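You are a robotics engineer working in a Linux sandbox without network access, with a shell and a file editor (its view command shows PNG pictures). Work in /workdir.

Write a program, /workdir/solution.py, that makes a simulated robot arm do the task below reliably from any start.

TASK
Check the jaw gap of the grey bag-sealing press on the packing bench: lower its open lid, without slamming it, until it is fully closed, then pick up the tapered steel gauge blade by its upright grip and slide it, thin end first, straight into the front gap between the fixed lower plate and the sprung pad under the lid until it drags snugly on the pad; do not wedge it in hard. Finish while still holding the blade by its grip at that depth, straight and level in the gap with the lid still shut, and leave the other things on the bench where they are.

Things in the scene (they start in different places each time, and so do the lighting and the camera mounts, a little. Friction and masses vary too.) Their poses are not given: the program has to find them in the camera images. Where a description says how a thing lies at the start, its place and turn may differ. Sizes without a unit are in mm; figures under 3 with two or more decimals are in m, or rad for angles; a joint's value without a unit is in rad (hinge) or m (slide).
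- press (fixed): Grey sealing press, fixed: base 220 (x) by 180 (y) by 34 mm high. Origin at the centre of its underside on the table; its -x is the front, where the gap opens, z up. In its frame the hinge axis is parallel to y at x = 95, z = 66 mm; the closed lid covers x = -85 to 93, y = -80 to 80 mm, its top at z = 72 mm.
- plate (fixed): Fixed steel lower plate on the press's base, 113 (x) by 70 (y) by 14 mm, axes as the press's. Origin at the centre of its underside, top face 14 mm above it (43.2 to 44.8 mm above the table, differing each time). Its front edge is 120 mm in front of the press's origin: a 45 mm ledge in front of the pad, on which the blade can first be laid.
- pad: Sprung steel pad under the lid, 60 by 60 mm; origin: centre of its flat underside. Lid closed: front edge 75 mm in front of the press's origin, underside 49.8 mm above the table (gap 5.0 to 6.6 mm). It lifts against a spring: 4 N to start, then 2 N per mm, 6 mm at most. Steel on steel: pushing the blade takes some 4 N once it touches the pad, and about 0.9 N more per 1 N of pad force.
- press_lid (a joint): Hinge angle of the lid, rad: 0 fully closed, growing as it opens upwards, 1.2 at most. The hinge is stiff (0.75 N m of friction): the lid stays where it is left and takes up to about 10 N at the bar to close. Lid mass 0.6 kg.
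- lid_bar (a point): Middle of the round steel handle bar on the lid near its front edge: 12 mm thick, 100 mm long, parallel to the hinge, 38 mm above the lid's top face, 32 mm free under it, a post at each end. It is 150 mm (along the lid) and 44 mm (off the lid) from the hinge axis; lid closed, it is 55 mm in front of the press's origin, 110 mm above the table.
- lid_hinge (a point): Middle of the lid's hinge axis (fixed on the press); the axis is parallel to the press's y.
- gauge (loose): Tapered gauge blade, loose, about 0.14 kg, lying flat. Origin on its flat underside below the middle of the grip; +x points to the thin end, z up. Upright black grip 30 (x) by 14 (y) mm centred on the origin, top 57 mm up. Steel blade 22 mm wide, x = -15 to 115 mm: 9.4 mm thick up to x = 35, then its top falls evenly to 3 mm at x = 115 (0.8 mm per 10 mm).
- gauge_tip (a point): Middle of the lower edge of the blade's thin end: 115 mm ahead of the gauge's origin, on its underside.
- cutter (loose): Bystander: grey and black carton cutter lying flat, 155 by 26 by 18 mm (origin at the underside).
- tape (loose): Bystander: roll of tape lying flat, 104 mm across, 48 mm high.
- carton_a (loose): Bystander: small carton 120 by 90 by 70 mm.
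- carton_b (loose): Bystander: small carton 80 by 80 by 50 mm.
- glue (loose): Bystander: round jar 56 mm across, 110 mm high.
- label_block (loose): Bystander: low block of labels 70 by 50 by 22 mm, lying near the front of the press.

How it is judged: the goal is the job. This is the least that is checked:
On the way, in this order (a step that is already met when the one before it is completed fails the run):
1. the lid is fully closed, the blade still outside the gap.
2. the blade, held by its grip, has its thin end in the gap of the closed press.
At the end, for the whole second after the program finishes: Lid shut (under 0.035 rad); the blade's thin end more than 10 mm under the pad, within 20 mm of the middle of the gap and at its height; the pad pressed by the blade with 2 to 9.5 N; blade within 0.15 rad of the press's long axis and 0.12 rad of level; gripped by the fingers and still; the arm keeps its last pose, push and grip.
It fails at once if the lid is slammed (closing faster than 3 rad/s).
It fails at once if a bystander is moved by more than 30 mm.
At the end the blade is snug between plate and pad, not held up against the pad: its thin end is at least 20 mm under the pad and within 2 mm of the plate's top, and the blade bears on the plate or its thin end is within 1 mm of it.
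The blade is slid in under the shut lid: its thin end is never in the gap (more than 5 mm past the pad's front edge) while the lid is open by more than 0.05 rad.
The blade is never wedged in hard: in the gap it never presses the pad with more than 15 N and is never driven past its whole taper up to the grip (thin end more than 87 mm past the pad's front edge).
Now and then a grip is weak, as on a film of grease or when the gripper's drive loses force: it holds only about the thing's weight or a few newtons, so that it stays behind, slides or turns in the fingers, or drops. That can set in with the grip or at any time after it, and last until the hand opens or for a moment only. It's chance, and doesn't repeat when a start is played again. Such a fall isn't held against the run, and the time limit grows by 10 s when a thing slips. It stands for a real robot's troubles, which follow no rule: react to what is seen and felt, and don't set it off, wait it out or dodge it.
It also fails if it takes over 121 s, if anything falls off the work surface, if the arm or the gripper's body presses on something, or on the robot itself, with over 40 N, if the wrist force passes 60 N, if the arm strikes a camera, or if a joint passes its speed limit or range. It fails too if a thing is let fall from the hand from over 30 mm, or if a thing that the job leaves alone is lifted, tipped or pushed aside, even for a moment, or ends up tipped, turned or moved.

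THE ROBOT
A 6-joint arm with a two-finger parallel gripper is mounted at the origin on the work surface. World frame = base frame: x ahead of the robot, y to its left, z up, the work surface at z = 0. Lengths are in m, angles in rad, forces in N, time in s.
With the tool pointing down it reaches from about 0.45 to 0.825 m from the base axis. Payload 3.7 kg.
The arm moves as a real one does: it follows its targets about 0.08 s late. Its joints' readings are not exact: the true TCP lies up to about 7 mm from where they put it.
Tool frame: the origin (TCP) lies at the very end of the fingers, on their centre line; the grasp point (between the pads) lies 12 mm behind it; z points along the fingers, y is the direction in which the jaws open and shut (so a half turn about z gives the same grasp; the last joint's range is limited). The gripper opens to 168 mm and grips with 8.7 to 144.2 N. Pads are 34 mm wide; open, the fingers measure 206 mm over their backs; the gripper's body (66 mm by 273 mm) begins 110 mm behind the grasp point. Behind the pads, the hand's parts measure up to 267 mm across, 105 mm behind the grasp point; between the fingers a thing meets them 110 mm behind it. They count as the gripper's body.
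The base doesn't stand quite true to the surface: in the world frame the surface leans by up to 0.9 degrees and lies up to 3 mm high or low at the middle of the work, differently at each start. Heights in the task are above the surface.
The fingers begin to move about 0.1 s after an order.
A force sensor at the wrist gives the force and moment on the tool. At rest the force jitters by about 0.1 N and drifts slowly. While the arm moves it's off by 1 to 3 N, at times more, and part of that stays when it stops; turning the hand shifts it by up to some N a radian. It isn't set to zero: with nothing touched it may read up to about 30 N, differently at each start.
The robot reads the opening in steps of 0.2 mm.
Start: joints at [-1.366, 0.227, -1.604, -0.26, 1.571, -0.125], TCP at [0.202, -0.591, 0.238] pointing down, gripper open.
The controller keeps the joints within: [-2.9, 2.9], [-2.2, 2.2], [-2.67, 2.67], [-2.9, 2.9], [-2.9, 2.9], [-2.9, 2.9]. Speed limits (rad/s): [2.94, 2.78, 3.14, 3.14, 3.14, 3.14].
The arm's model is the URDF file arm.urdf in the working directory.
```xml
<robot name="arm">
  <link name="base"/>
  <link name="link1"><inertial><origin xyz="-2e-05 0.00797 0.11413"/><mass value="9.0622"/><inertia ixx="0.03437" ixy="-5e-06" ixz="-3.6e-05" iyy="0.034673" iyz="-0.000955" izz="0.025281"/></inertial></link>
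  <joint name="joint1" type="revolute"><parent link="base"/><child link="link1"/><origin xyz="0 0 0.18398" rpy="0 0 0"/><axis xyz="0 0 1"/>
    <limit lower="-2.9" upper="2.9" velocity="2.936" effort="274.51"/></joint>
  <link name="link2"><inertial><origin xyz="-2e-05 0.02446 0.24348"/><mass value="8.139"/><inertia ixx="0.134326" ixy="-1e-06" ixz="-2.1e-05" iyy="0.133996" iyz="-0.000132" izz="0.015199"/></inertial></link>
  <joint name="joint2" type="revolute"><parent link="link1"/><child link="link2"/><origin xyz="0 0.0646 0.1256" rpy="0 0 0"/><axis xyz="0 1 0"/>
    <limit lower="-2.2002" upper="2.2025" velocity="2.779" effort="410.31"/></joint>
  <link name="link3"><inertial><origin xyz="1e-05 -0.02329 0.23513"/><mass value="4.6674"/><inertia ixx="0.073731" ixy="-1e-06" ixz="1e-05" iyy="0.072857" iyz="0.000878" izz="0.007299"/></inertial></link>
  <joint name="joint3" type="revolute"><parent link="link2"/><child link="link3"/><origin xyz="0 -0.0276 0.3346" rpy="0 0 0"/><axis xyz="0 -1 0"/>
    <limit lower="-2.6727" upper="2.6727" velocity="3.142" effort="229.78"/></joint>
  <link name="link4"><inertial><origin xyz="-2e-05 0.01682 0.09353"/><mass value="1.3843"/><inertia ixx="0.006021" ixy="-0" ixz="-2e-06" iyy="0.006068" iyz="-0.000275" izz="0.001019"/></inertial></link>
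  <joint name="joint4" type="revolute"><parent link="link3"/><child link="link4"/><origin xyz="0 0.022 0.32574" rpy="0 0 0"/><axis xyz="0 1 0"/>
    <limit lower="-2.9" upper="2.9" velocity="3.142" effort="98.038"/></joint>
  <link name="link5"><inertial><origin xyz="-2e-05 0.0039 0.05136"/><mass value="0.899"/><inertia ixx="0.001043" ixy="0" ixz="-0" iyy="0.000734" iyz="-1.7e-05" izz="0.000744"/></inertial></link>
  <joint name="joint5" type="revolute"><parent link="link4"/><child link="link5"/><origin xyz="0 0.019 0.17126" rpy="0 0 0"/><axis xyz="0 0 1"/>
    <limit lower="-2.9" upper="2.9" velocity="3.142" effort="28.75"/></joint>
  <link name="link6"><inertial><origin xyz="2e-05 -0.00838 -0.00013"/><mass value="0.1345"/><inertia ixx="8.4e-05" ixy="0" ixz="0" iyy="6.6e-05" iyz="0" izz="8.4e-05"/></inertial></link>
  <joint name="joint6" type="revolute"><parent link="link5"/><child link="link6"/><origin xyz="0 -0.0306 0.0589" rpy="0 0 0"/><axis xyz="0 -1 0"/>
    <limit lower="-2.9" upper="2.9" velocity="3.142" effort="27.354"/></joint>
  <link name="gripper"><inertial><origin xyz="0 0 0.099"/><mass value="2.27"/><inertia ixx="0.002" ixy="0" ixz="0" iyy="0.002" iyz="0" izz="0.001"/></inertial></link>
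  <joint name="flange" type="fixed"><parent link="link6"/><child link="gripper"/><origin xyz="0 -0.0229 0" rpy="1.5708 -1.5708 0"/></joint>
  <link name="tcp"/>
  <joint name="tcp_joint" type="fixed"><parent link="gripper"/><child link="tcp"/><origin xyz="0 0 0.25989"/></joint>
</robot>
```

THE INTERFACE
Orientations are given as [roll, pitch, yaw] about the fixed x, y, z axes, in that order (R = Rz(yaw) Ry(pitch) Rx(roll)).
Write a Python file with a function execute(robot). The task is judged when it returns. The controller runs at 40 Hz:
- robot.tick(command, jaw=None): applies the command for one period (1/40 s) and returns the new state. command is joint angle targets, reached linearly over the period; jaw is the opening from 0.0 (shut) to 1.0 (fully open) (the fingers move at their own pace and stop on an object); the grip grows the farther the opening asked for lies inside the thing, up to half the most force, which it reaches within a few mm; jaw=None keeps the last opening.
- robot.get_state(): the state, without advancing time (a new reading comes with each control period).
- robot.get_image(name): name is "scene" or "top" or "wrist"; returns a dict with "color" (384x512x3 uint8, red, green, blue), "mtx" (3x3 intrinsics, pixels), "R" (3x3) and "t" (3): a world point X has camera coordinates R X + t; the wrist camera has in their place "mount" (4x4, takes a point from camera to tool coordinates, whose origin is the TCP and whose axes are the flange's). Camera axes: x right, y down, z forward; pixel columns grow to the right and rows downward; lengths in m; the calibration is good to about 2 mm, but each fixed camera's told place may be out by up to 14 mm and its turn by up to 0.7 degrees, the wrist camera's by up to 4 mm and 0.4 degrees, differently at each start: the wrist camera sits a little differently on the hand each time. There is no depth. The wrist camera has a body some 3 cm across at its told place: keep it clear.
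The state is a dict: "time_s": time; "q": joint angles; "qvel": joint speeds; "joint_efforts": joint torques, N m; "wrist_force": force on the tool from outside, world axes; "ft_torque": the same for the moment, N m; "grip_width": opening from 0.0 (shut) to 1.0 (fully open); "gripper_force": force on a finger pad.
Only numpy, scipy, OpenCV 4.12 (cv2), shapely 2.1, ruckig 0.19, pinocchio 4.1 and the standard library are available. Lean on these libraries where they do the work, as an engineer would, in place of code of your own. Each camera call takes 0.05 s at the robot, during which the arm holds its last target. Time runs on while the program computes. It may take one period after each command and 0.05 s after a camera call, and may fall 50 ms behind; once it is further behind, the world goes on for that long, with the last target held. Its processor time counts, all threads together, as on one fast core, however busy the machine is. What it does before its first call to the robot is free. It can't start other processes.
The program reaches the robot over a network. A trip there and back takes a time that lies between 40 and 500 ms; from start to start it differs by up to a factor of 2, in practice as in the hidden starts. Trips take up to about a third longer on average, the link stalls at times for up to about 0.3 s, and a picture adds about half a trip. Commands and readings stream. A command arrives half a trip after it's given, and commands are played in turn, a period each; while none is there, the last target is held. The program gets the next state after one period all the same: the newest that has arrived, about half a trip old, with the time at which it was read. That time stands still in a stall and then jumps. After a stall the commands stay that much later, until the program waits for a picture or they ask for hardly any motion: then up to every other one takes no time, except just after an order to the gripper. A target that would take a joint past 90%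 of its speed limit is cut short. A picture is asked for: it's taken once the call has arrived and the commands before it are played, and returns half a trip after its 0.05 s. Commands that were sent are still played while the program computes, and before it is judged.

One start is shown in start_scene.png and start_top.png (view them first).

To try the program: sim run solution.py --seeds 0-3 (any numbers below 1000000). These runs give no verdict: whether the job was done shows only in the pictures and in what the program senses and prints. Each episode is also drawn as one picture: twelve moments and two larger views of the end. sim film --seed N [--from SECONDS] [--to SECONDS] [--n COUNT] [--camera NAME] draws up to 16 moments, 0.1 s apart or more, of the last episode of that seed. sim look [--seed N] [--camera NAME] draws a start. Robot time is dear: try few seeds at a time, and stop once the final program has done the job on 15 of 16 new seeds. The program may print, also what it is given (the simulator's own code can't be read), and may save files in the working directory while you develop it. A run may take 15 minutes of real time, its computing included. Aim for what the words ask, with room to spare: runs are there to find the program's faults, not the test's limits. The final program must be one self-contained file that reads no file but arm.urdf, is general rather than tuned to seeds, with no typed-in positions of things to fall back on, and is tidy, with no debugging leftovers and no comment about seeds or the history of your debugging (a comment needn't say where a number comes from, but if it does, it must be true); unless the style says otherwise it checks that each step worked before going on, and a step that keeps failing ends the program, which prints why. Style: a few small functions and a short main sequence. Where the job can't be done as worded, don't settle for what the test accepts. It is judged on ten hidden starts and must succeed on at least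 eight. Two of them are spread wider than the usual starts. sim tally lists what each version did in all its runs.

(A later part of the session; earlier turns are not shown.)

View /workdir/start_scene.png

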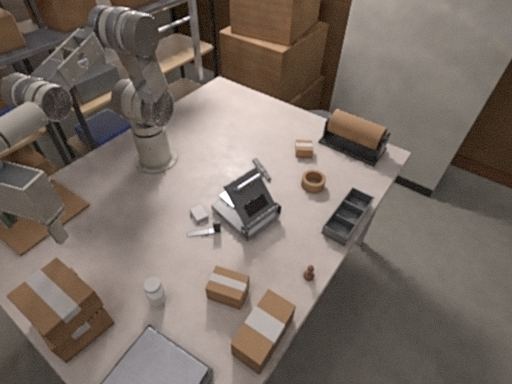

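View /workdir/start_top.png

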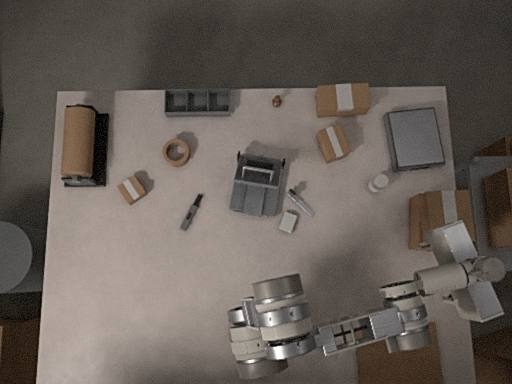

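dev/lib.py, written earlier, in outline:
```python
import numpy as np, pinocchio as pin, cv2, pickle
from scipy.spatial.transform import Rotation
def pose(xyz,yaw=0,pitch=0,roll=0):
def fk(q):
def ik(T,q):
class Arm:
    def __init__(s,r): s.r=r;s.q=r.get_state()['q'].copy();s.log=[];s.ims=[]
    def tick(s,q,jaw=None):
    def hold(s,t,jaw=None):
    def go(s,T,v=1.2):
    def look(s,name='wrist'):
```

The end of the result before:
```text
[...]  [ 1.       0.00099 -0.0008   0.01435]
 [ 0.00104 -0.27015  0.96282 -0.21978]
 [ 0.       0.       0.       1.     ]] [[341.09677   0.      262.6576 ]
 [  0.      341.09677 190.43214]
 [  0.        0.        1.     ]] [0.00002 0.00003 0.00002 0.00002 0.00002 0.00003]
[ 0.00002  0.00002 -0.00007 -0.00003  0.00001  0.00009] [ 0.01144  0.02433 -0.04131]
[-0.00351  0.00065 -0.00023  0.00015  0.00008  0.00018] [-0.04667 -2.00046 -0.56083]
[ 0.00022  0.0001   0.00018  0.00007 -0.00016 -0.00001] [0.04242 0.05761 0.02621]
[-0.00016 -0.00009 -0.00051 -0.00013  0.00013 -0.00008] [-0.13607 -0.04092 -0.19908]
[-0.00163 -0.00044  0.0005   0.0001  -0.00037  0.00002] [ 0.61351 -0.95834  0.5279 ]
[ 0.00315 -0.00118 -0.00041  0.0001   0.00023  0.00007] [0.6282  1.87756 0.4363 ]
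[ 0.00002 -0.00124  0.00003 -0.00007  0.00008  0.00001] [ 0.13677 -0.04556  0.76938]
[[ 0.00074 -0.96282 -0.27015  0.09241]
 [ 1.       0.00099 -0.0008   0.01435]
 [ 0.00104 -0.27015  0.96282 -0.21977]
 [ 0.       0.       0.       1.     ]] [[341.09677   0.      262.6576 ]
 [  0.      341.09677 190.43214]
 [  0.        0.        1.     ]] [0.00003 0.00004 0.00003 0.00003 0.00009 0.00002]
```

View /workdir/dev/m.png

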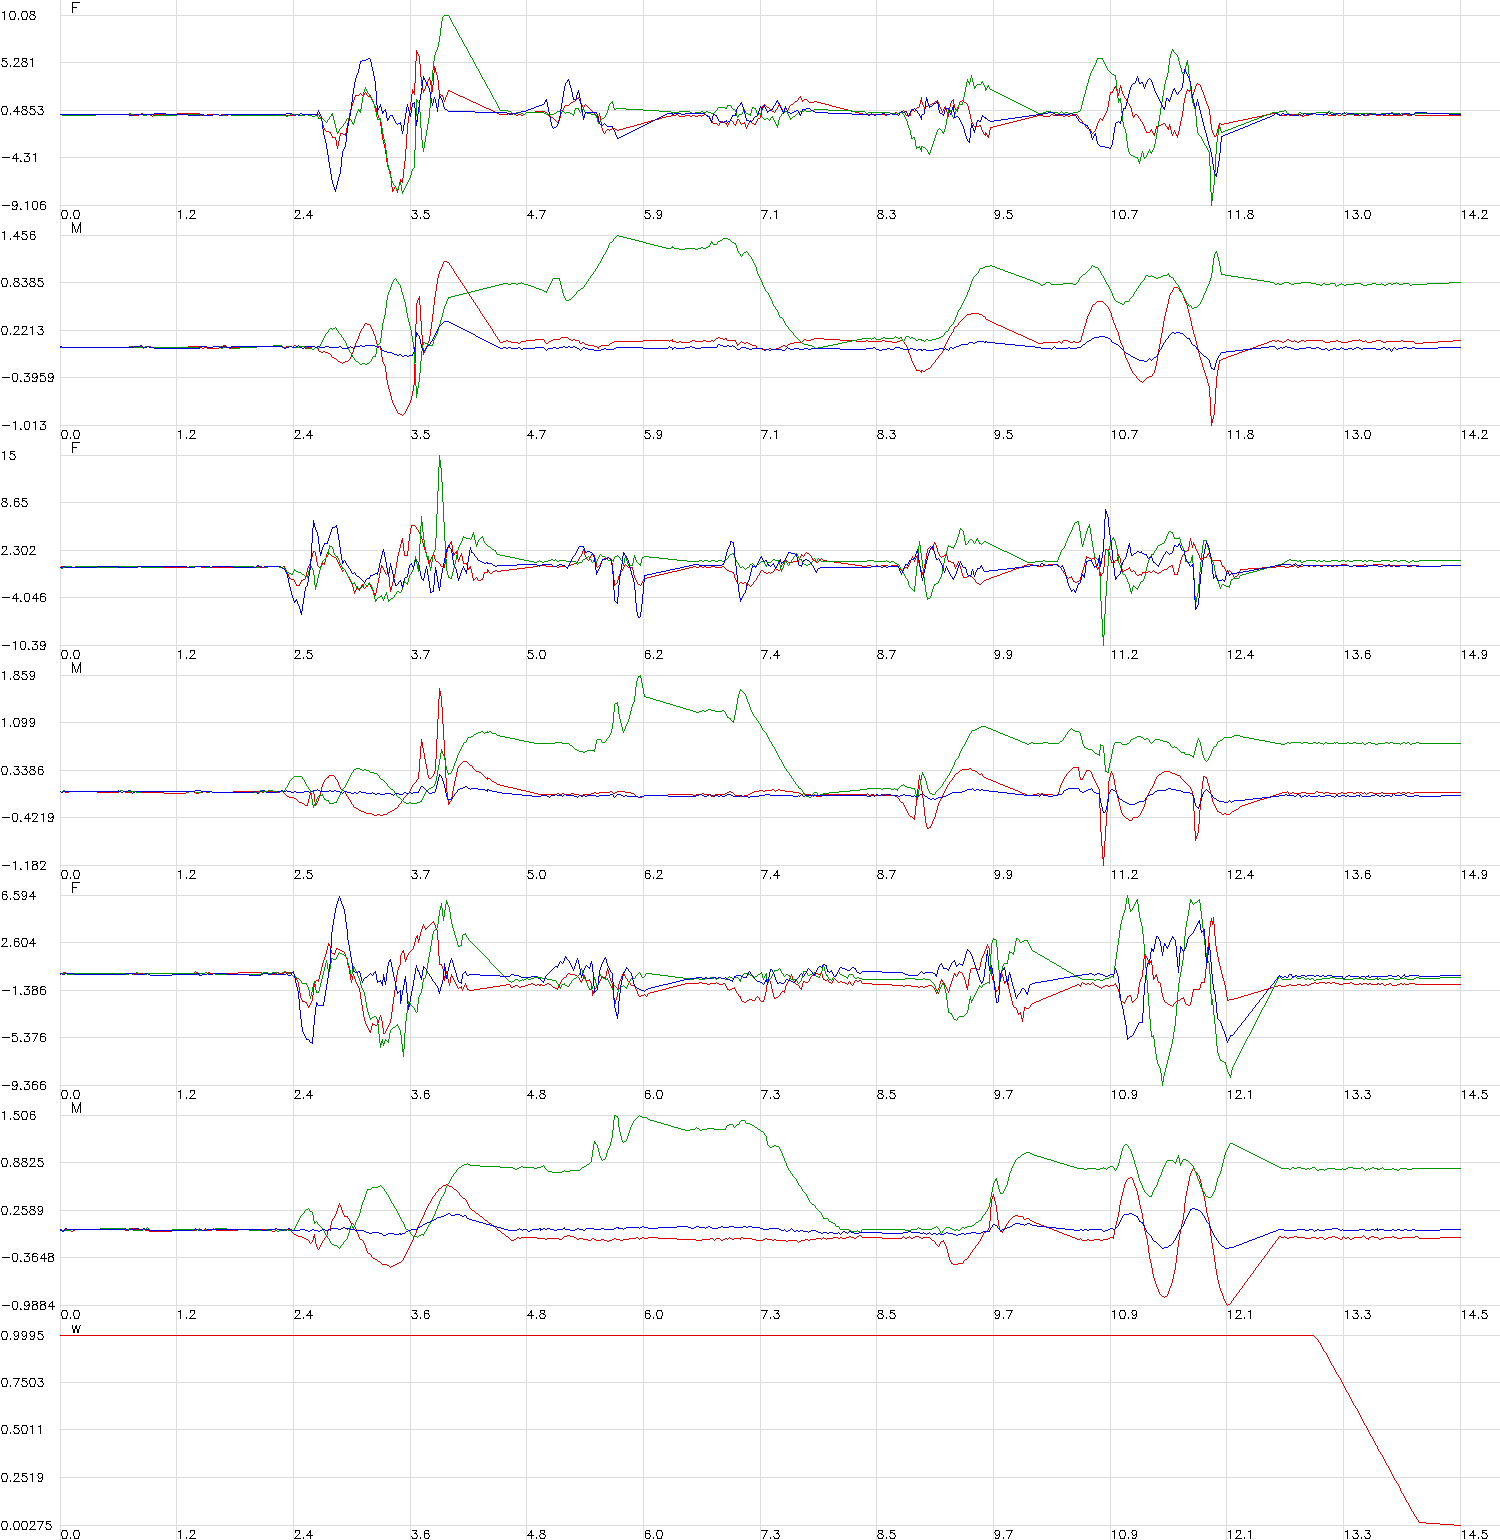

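```bash
cd /workdir; cat > dev/a_head.py <<'E'
"""Close the lid of the bag-sealing press and check its jaw gap with the tapered gauge.

Lengths are in m, angles in rad, forces in N.  Poses are 4x4 matrices.
"""
import cv2
import numpy as np
import pinocchio as pin
from scipy.spatial.transform import Rotation, Slerp

MM = 1e-3
DT = 1 / 40


class Failed(Exception):
    """A step did not work; the message says why."""


# ---------------------------------------------------------------- geometry

def pose(x=0.0, y=0.0, z=0.0, yaw=0.0, pitch=0.0, roll=0.0):
    """One pose, or a stack of them if the arguments are arrays."""
    v = np.stack(np.broadcast_arrays(x, y, z, roll, pitch, yaw), -1).astype(float)
    T = np.zeros(v.shape[:-1] + (4, 4))
    T[..., :3, :3] = Rotation.from_euler("xyz", v[..., 3:]).as_matrix()
    T[..., :3, 3] = v[..., :3]
    T[..., 3, 3] = 1
    return T


def apply(T, points):
    return points @ np.swapaxes(T[..., :3, :3], -1, -2) + T[..., None, :3, 3]


def wrap(angle):
    return (angle + np.pi) % (2 * np.pi) - np.pi


def heading(T):
    return np.arctan2(T[1, 0], T[0, 0])


inv = np.linalg.inv
DOWN = pose(roll=np.pi)
E
cat > dev/b_vis.py <<'E'


# ---------------------------------------------------------------- shapes

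class Prism:
    """A convex (x, z) outline, given anticlockwise in mm, drawn out along y."""

    def __init__(self, outline, width, piece=22 * MM):
        a = np.array(outline, float) * MM
        b = np.roll(a, -1, 0)
        normals = np.c_[b[:, 1] - a[:, 1], np.zeros(len(a)), a[:, 0] - b[:, 0]]
        normals /= np.linalg.norm(normals, axis=1, keepdims=True)
        half = width * MM / 2
        self.normals = np.vstack([normals, [0, 1, 0], [0, -1, 0]])
        self.offsets = np.r_[(normals[:, ::2] * a).sum(1), half, half]
        left, right = (np.insert(a, 1, y, axis=1) for y in (half, -half))
        edges = [*zip(left, right), *zip(left, np.roll(left, -1, 0)), *zip(right, np.roll(right, -1, 0))]
        pieces = []
        for p, q in edges:
            length = np.linalg.norm(q - p)
            if length > 13 * MM:
                n = max(1, round(length / piece))
                pieces += [p + np.outer((i + np.linspace(0.12, 0.88, 5)) / n, q - p) for i in range(n)]
        self.pieces = np.array(pieces)  # stretches of edge, five points each

    def hides(self, points, eye):
        """Whether the line of sight to each point (in this solid's frame) passes through it."""
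        start = points @ self.normals.T - self.offsets + 0.2 * MM
        rate = (eye - points) @ self.normals.T + 1e-12
        cross = -start / rate
        return np.where(rate < 0, cross, 0).max(-1).clip(0) < np.where(rate > 0, cross, 1).min(-1)


def box(x0, x1, z0, z1, width, **options):
    return Prism([(x0, z0), (x1, z0), (x1, z1), (x0, z1)], width, **options)


BASE, PLATE, LID = box(-110, 110, 0, 34, 180), box(-120, -7, 30, 44, 70), box(-180, -2, -6, 6, 160)
BLADE = Prism([(-15, 0), (115, 0), (115, 3), (35, 9.4), (-15, 9.4)], 22)
GRIP = box(-15, 15, 9.4, 57, 14, piece=15 * MM)


def press_parts(p):
    """p: x, y, z, yaw, lid angle."""
    frame = pose(*p.T[:4])
    return [(BASE, frame), (PLATE, frame), (LID, frame @ pose(95 * MM, 0, 66 * MM, pitch=p.T[4]))]


def gauge_parts(p):
    """p: x, y, z, yaw, pitch, roll."""
    frame = pose(*p.T)
    return [(BLADE, frame), (GRIP, frame)]


# ---------------------------------------------------------------- vision

class View:
    """A picture, the pose of its camera, and its edges at several blurs."""

    def __init__(self, image, camera, hidden=()):
        self.camera, self.mtx = camera, image["mtx"]
        self.light = np.log(image["color"].astype(np.float32).mean(2) + 15)
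        clear = np.ones(self.light.shape, np.float32)
        for corners in hidden:
            cv2.fillConvexPoly(clear, cv2.convexHull(self.project(corners).astype(np.int32)), 0)
        self.slopes = {}
        for blur in (1, 2, 3):
            smooth = cv2.GaussianBlur(self.light, (0, 0), 0.8 * blur)
            self.slopes[blur] = np.dstack([np.gradient(smooth, axis=k) * clear * blur for k in (1, 0)])

    def project(self, points):
        P = (self.mtx @ inv(self.camera)[:3]).astype(np.float32)
        uvw = points.astype(np.float32) @ P[:, :3].T + P[:, 3]
        return uvw[..., :2] / uvw[..., 2:]

    def visible(self, parts):
        """For each part, the stretches of edge that no part hides."""
        eye = self.camera[None, :3, 3]
        found = []
        for solid, T in parts:
            points = apply(T, solid.pieces)
            hidden = [other.hides(apply(inv(U), points), apply(inv(U), eye)) for other, U in parts]
            found.append(solid.pieces[~np.any(hidden, (0, 2))])
        return found

    def support(self, pieces, poses, blur):
        """How well (0 to 1) each stretch of edge, at each pose, lies on an edge in the picture."""
        uv = self.project(apply(poses.astype(np.float32), pieces.reshape(-1, 3).astype(np.float32)))
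        slope = cv2.remap(self.slopes[blur], uv, None, cv2.INTER_LINEAR).reshape(len(poses), -1, 5, 2)
        slope = sum(slope[:, :, k] for k in range(5)) / 5
        du, dv = np.moveaxis(uv[:, 4::5] - uv[:, ::5], -1, 0)
        across = np.abs(slope[..., 0] * dv - slope[..., 1] * du) / (np.hypot(du, dv) + 1)
        return across / (across + 0.04)


def match(model, views, trials, blur, edges):
    """Edge support of each trial: its sum over the visible edges, less what chance gives."""
    parts = model(trials)
    return sum((view.support(pieces, poses, blur) - 0.2).sum(1)
               for view, seen in zip(views, edges)
               for pieces, (_, poses) in zip(seen, parts) if len(pieces))


def refine(model, views, p, spread, blurs=(2, 1, 1)):
    """Cross-entropy search near p.  Returns the best parameters and their mean edge support."""
    random = np.random.default_rng(0)
    for blur in blurs:
        edges = [view.visible(model(p)) for view in views]
        cov = np.diag(np.square(spread))
        for _ in range(7):
            trials = random.multivariate_normal(p, cov, 160)
            best = trials[np.argsort(-match(model, views, trials, blur, edges))[:20]]
            cov = 0.25 * cov + 0.75 * (best - p).T @ (best - p) / len(best)
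            p = best.mean(0)
        spread = 0.5 * np.asarray(spread)
    count = sum(len(pieces) for seen in edges for pieces in seen)
    return p, match(model, views, p[None], 1, edges)[0] / max(count, 1) + 0.2


def search(model, views, guesses, reach, step, spread, blur, keep=4):
    """Slide each guess over an x, y grid, then refine the best few."""
    line = np.arange(-reach, reach + step / 2, step)
    shifts = np.zeros((len(line) ** 2, len(spread)))
    shifts[:, :2] = np.dstack(np.meshgrid(line, line)).reshape(-1, 2)
    ranked = []
    for guess in np.array(guesses, float):
        scores = match(model, views, guess + shifts, blur, [view.visible(model(guess)) for view in views])
        ranked.append((scores.max(), guess + shifts[scores.argmax()]))
    ranked.sort(key=lambda entry: -entry[0])
    return max((refine(model, views, p, spread) for _, p in ranked[:keep]), key=lambda fit: fit[1])


def hand_outline(opening):
    """Corners, in the tool frame, of boxes around the fingers and the gripper's body."""
    def corners(xs, ys, zs):
        return np.array(np.meshgrid(xs, ys, zs)).reshape(3, -1).T * MM

    half = opening / MM / 2
    fingers = [corners((-20, 20), (side * (half - 3), side * (half + 22)), (-110, 2)) for side in (1, -1)]
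    return fingers + [corners((-10, 42), (-140, 140), (-190, -112))]
E
cat > dev/draw.py <<'E'
def draw(im,view,parts,s=3,crop=True,m=25):
    c=(255*(im['color'][...,::-1]/255.)**.7).astype(np.uint8)
    c=cv2.resize(c,None,fx=s,fy=s,interpolation=cv2.INTER_CUBIC);A=[]
    for pieces,(_,T) in zip(view.visible(parts),parts):
        if not len(pieces): continue
        uv=(view.project(apply(T,pieces))+.5)*s-.5;A.append(uv.reshape(-1,2))
        for u in uv: cv2.line(c,tuple(np.round(u[0]).astype(int)),tuple(np.round(u[-1]).astype(int)),(0,0,255),1)
    if crop and A:
        A=np.vstack(A);ce=(A.min(0)+A.max(0))/2;r=max(np.ptp(A,axis=0))/2+m*s
        c=cv2.resize(cv2.getRectSubPix(c,(int(2*r),int(2*r)),tuple(map(float,ce))),(500,500),interpolation=cv2.INTER_AREA)
    elif crop: c=cv2.resize(c,(500,500))
    return c
def sheet(L,n=3,f='dev/m.png'):
    L=L+[np.zeros_like(L[0])]*(-len(L)%n)
    cv2.imwrite(f,np.vstack([np.hstack(L[i:i+n]) for i in range(0,len(L),n)]))
E
cat > dev/t1.py <<'E'
import sys,glob,time;sys.path.insert(0,'dev')
from lib import fk,pickle,top_press
for f in 'a_head b_vis draw'.split(): exec(open(f'dev/{f}.py').read())
np.set_printoptions(precision=4,suppress=True);cv2.setNumThreads(1)
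def V(im): T=fk(im['q']);return View(im,T@im['mount'],[apply(T,c) for c in hand_outline(.168)])
L=[]
for f in sorted(glob.glob('dev/d1_*')):
    ims,log=pickle.load(open(f,'rb'))
    x,y=top_press(ims[0]);print(x,y)
    for k in (3,4,5):
        t=time.process_time();v=V(ims[k])
        p,s=search(press_parts,[v],[(x,y,0,a,l) for a in np.arange(-.8,.81,.08) for l in np.arange(.4,1.21,.1)],.09,.006,[.004,.004,.004,.03,.05],3)
        print(p,s,time.process_time()-t);L.append(draw(ims[k],v,press_parts(p)))
sheet(L)
E
OMP_NUM_THREADS=1 python3 dev/t1.py
```

View /workdir/dev/m.png

```text
0.5760000000000002 -0.1499999999999998
[ 0.5575 -0.133  -0.0113 -0.2481  0.583 ] 0.514354 5.064576314
[ 0.5632 -0.1314 -0.0147 -0.2532  0.5544] 0.48708856 5.043137022000001
[ 0.5559 -0.132   0.0075 -0.2375  0.4187] 0.50775355 5.563085873999999
0.5000000000000001 0.16200000000000048
[ 0.5616  0.1563 -0.0108  0.2677  0.7195] 0.62110955 4.287825096999999
[ 0.5647  0.1556 -0.0164  0.2695  0.725 ] 0.6338818 6.082592892000001
[ 0.4961  0.139  -0.0159  0.2699  1.2424] 0.4233815 4.605426544
0.6600000000000003 0.006000000000000338
[ 0.6269  0.0319 -0.0101 -0.296   0.7302] 0.5248449 5.223607374
[ 0.6916  0.0386 -0.0125 -0.6846  0.8705] 0.34421006 5.613435705999997
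[ 0.6243  0.0317 -0.0112 -0.287   0.7554] 0.62567127 5.257214572000002
```

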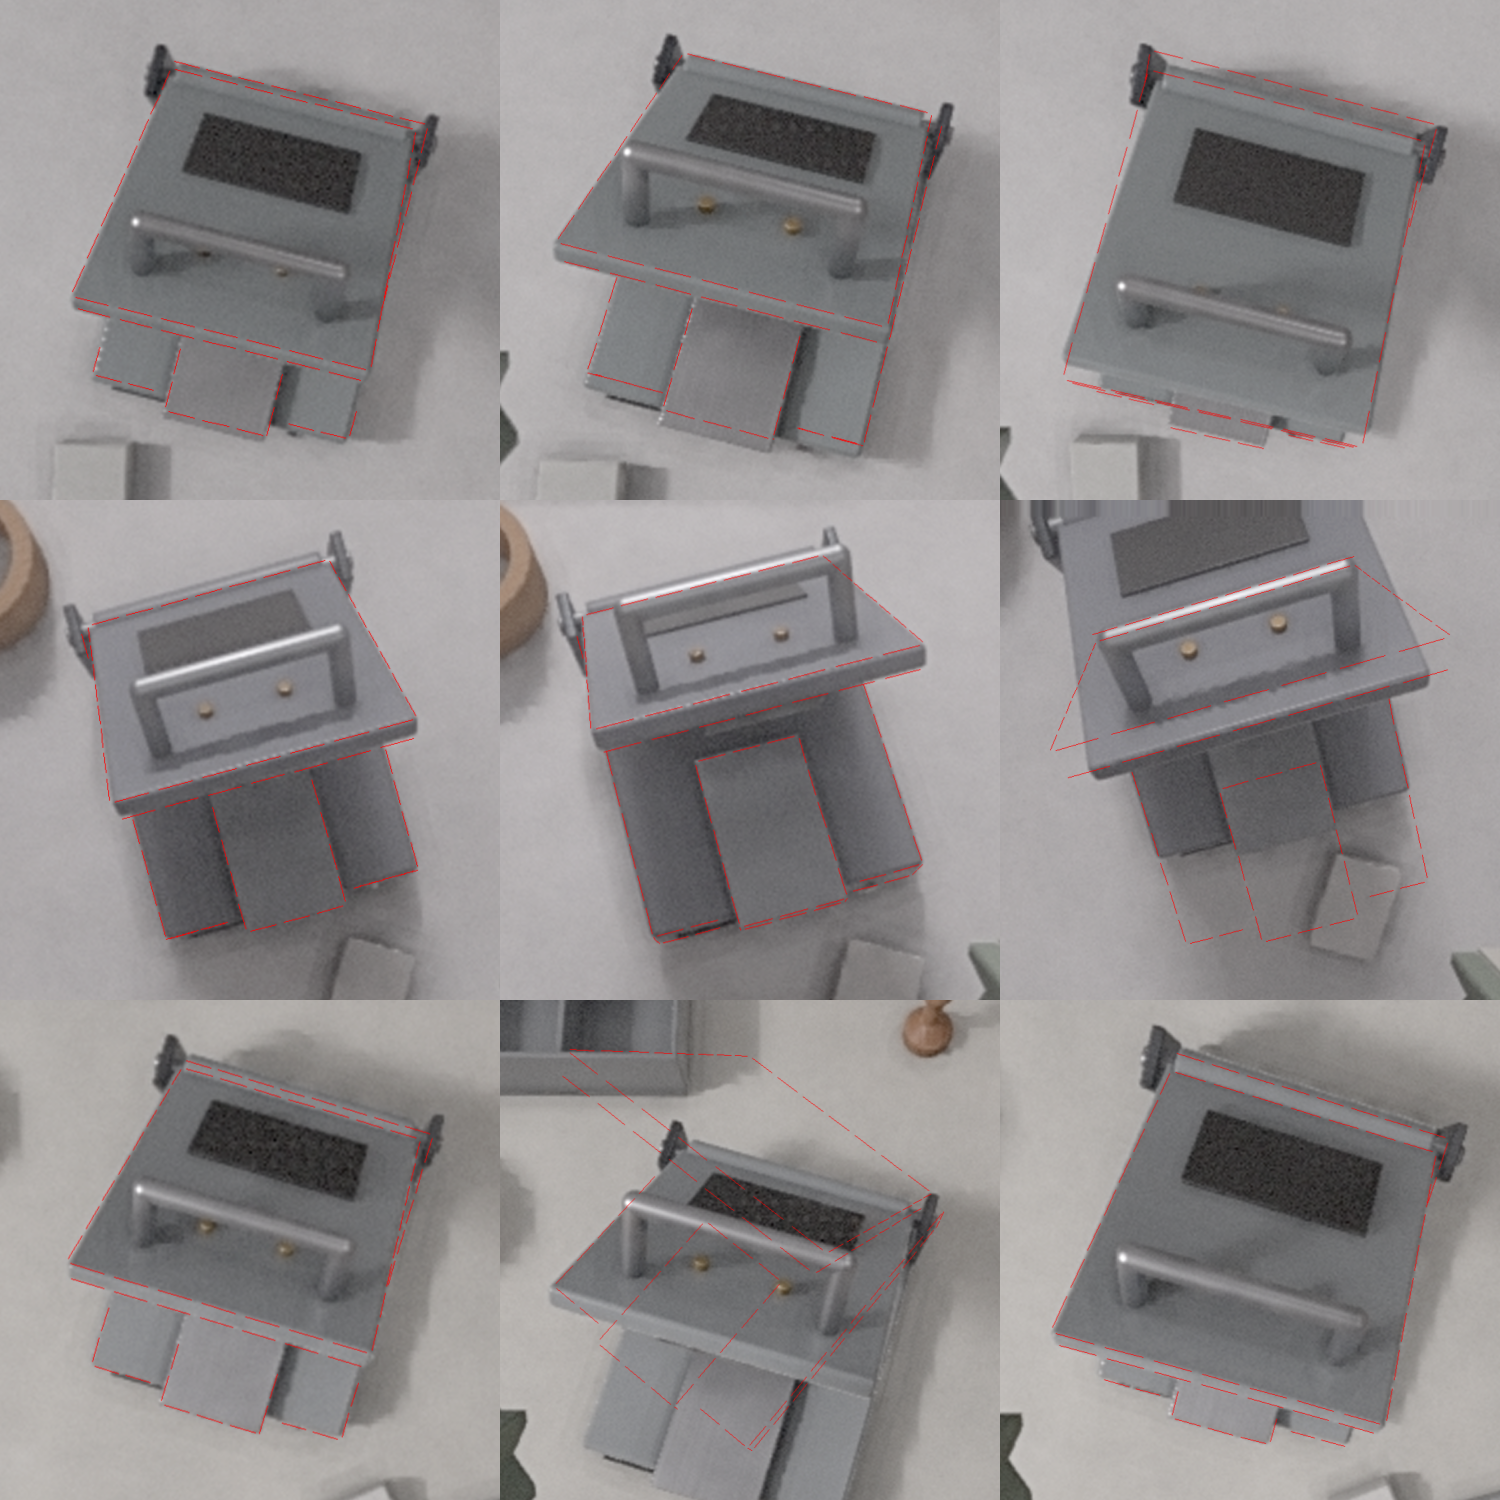

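```bash
cd /workdir; cat > dev/t2.py <<'E'
import sys,glob,time;sys.path.insert(0,'dev')
from lib import fk,pickle,top_press
for f in 'a_head b_vis draw'.split(): exec(open(f'dev/{f}.py').read())
np.set_printoptions(precision=4,suppress=True);cv2.setNumThreads(1)
def V(im): T=fk(im['q']);return View(im,T@im['mount'],[apply(T,c) for c in hand_outline(.168)])
L=[]
G=[[ 0.5575,-0.133,-0.0,-0.2481,0.583 ],[ 0.5616,0.1563,-0.0,0.2677,0.7195],[ 0.6269,0.0319,-0.0,-0.296,0.7302]]
for f,g in zip(sorted(glob.glob('dev/d1_*')),G):
    ims,log=pickle.load(open(f,'rb'))
    vs=[V(i) for i in ims[3:8]]
    p,s=refine(press_parts,vs,np.array(g),[.004,.004,.004,.02,.03],(2,2,1,1));print(p,s)
    # rectified lid top
    T=press_parts(p)[2][1]
    for k in (0,2,3):
        g=np.stack(np.meshgrid(np.arange(30,-220,-.5),np.arange(125,-125,-.5),[6],indexing='ij'),-1)[:,:,0]*MM
        uv=vs[k].project(apply(T,g));c=cv2.remap((255*(ims[3+k]['color'][...,::-1]/255.)**.7).astype(np.uint8),uv,None,cv2.INTER_CUBIC)
        for x in (0,-20,-70,-180): cv2.line(c,(0,(30-x)*2),(500,(30-x)*2),(0,0,255))
        for y in (80,45,-45,-80): cv2.line(c,((125-y)*2,0),((125-y)*2,500),(0,0,255))
        L.append(c)
sheet(L)
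E
OMP_NUM_THREADS=1 python3 dev/t2.py
```

View /workdir/dev/m.png

```text
[ 0.5561 -0.1326 -0.0024 -0.2601  0.5914] 0.39524662
[ 0.5623  0.1565 -0.0052  0.2588  0.7097] 0.43240923
[ 0.627   0.0317 -0.0057 -0.2885  0.7445] 0.3866599
```

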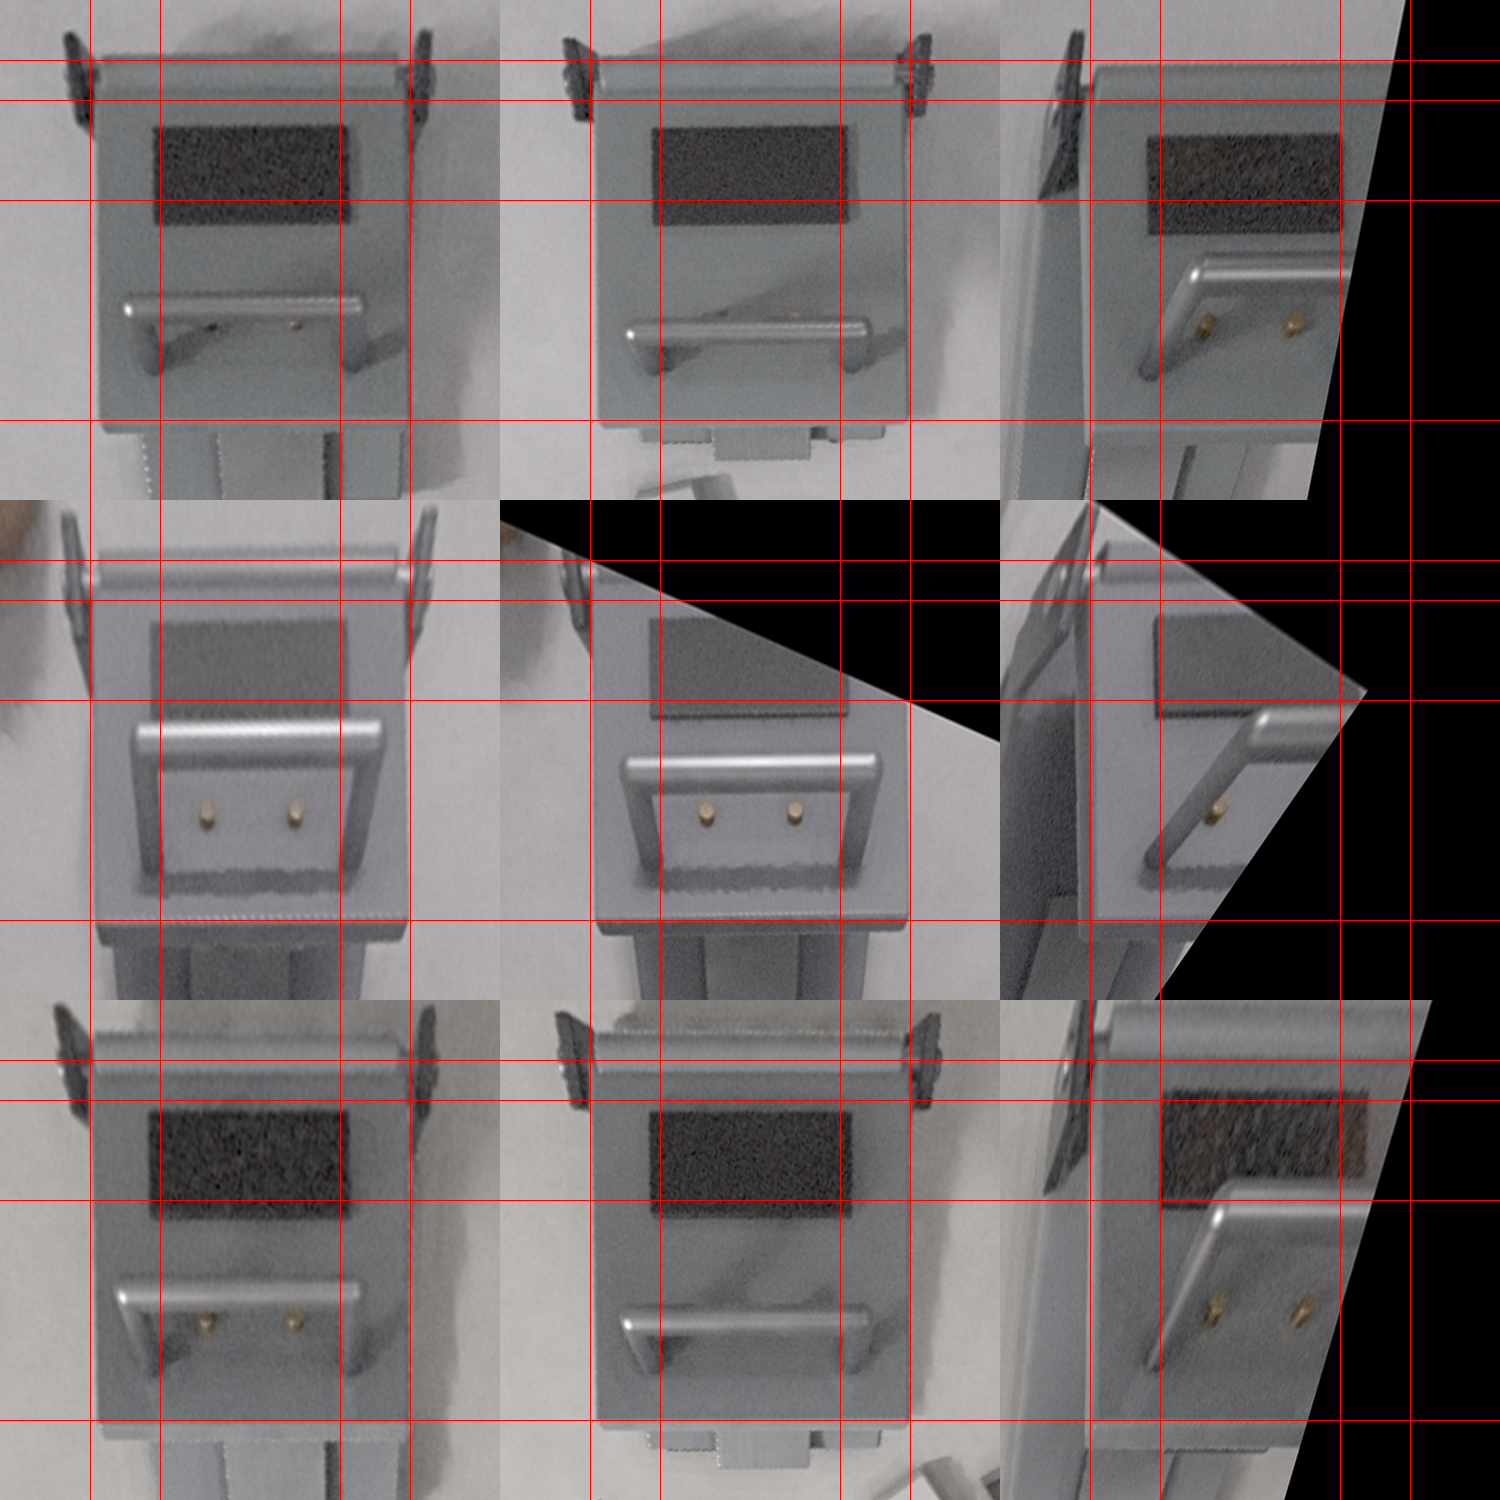

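```bash
cd /workdir; cat > dev/t3.py <<'E'
import sys,glob,time;sys.path.insert(0,'dev')
from lib import fk,pickle,top_press
from scipy.optimize import least_squares
from scipy.ndimage import map_coordinates,gaussian_filter
for f in 'a_head b_vis draw'.split(): exec(open(f'dev/{f}.py').read())
np.set_printoptions(precision=4,suppress=True,linewidth=170);cv2.setNumThreads(1)
def V(im): T=fk(im['q']);return View(im,T@im['mount'],[apply(T,c) for c in hand_outline(.168)])
L=[]
G=[[ 0.5561,-0.1326,-0.0024,-0.2601,0.5914],[0.5623,0.1565,-0.0052,0.2588,0.7097],[ 0.627,0.0317,-0.0057,-0.2885,0.7445]]
LAB=box(-80,-30,6,7,100)
for f,g in zip(sorted(glob.glob('dev/d1_*')),G):
    ims,log=pickle.load(open(f,'rb'))
    gi=ims[3]['color'].mean(2);gy=np.abs(np.gradient(gaussian_filter(gi,(1,4)),axis=0))
    print([300+gy[300:316,u].argmax() for u in range(10,512,35)])
    ims=ims[3:8];vs=[V(i) for i in ims]
    # x y z yaw lid pitch roll | mount6 | f k1 | inset lid, base, label(x0,x1,w)
    x=np.r_[g,0,0,np.zeros(6),0,0,np.zeros(6)]
    def parts(x):
        F=pose(*x[:4],x[5],x[6]);H=F@pose(.095,0,.066,pitch=x[4]);return [(BASE,F),(PLATE,F),(LID,H),(LAB,H)]
    def proj(x,k,j,P):
        P=P.copy()
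        if j in(0,2):
            e=x[15+j//2];c=[[0,0,.017],0,[-.091,0,0]][j];h=np.array([[.11,.09,.017],0,[.089,.08,.006]][j]);P=c+(P-c)*(1-e/h)
        if j==3: P[...,0]+=x[17]+(P[...,0]+.055)/.025*x[18];P[...,1]*=1+x[19]/.05;P[...,2]+=x[20]
        c=apply(inv(vs[k].camera@pose(*x[7:13]))@parts(x)[j][1],P);n=c[...,:2]/c[...,2:]
        n=n*(1+x[13])*(1+x[14]*(n**2).sum(-1,keepdims=True));K=vs[k].mtx
        return n*K[0,0]+K[:2,2]
    for r in (6,5,4,3,3,2,2):
        M=[]
        for k,v in enumerate(vs):
            for j,P in enumerate(v.visible(parts(x))):
                if not len(P): continue
                uv=proj(x,k,j,P);d=uv[:,-1]-uv[:,0];n=d[:,::-1]*[1,-1]/np.linalg.norm(d,axis=1,keepdims=True)
                o=np.arange(-r,r+.01,.1);S=(uv[:,None]+o[None,:,None,None]*n[:,None,None]).astype(np.float32)
                gr=np.stack([map_coordinates(v.slopes[1][...,c],[S[...,1],S[...,0]],order=3) for c in(0,1)],-1).mean(2)
                a=np.abs((gr*n[:,None]).sum(-1));b=a.argmax(1);ok=(b>0)&(b<len(o)-1)&(a.max(1)>.04)
                M.append((k,j,P[ok,2],n[ok],(uv[:,2]+o[b,None]*n)[ok]))
        pr=np.r_[[9]*5,.01,.01,[.003]*3,[.005]*3,.02,.2,[.004]*5,.001]
        def res(x): return np.concatenate([((proj(x,k,j,P)-u)*n).sum(1) for k,j,P,n,u in M]+[.5*x/pr])
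        x=least_squares(res,x,loss='cauchy',f_scale=r/5,x_scale=.01).x
    print(x[:7],x[7:13],x[13:15],x[15:]*1e3,np.median(np.abs(res(x))))
    for k in (0,3,4):
        c=cv2.resize((255*(ims[k]['color'][...,::-1]/255.)**.7).astype(np.uint8),None,fx=2,fy=2,interpolation=2)
        for j,P in enumerate(vs[k].visible(parts(x))):
            if len(P):
              for u in proj(x,k,j,P)*2+.5: cv2.line(c,tuple(np.round(u[0]).astype(int)),tuple(np.round(u[-1]).astype(int)),(0,0,255))
        L.append(c[:520,{0:250,3:524,4:0}[k]:][:,:500])
sheet(L)
E
OMP_NUM_THREADS=1 python3 dev/t3.py
```

View /workdir/dev/m.png

```text
[np.int64(306), np.int64(306), np.int64(306), np.int64(307), np.int64(307), np.int64(307), np.int64(307), np.int64(307), np.int64(307), np.int64(307), np.int64(308), np.int64(308), np.int64(307), np.int64(305), np.int64(308)]
[ 0.5777 -0.1285  0.0067 -0.2433  0.5334  0.0364  0.0031] [ 0.     -0.0248  0.0128 -0.0091 -0.0093 -0.0093] [-0.0526 -0.002 ] [ 1.4624  0.6131 -1.3504 -0.8372 -0.9816 -4.9931] 0.38805580103535026
[np.int64(306), np.int64(305), np.int64(305), np.int64(305), np.int64(305), np.int64(305), np.int64(305), np.int64(305), np.int64(305), np.int64(305), np.int64(305), np.int64(305), np.int64(304), np.int64(305), np.int64(304)]
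[ 0.5692  0.1576 -0.0027  0.2698  0.6779  0.0259  0.0057] [-0.0002 -0.0058 -0.0005  0.0005 -0.0021  0.0062] [0.001  0.0097] [ 1.5674  1.288  -0.9379  0.1028 -0.4984  0.03  ] 0.2607399015634887
[np.int64(309), np.int64(309), np.int64(308), np.int64(309), np.int64(309), np.int64(309), np.int64(309), np.int64(308), np.int64(308), np.int64(309), np.int64(308), np.int64(305), np.int64(307), np.int64(307), np.int64(307)]
[ 0.6289  0.0316 -0.0029 -0.2782  0.7117  0.0258  0.009 ] [ 0.     -0.0005 -0.0024 -0.01    0.0028  0.0086] [ 0.0154 -0.0236] [ 2.4791  1.6941 -2.3042  0.3838 -0.9007  4.7398] 0.37120162437993787
```

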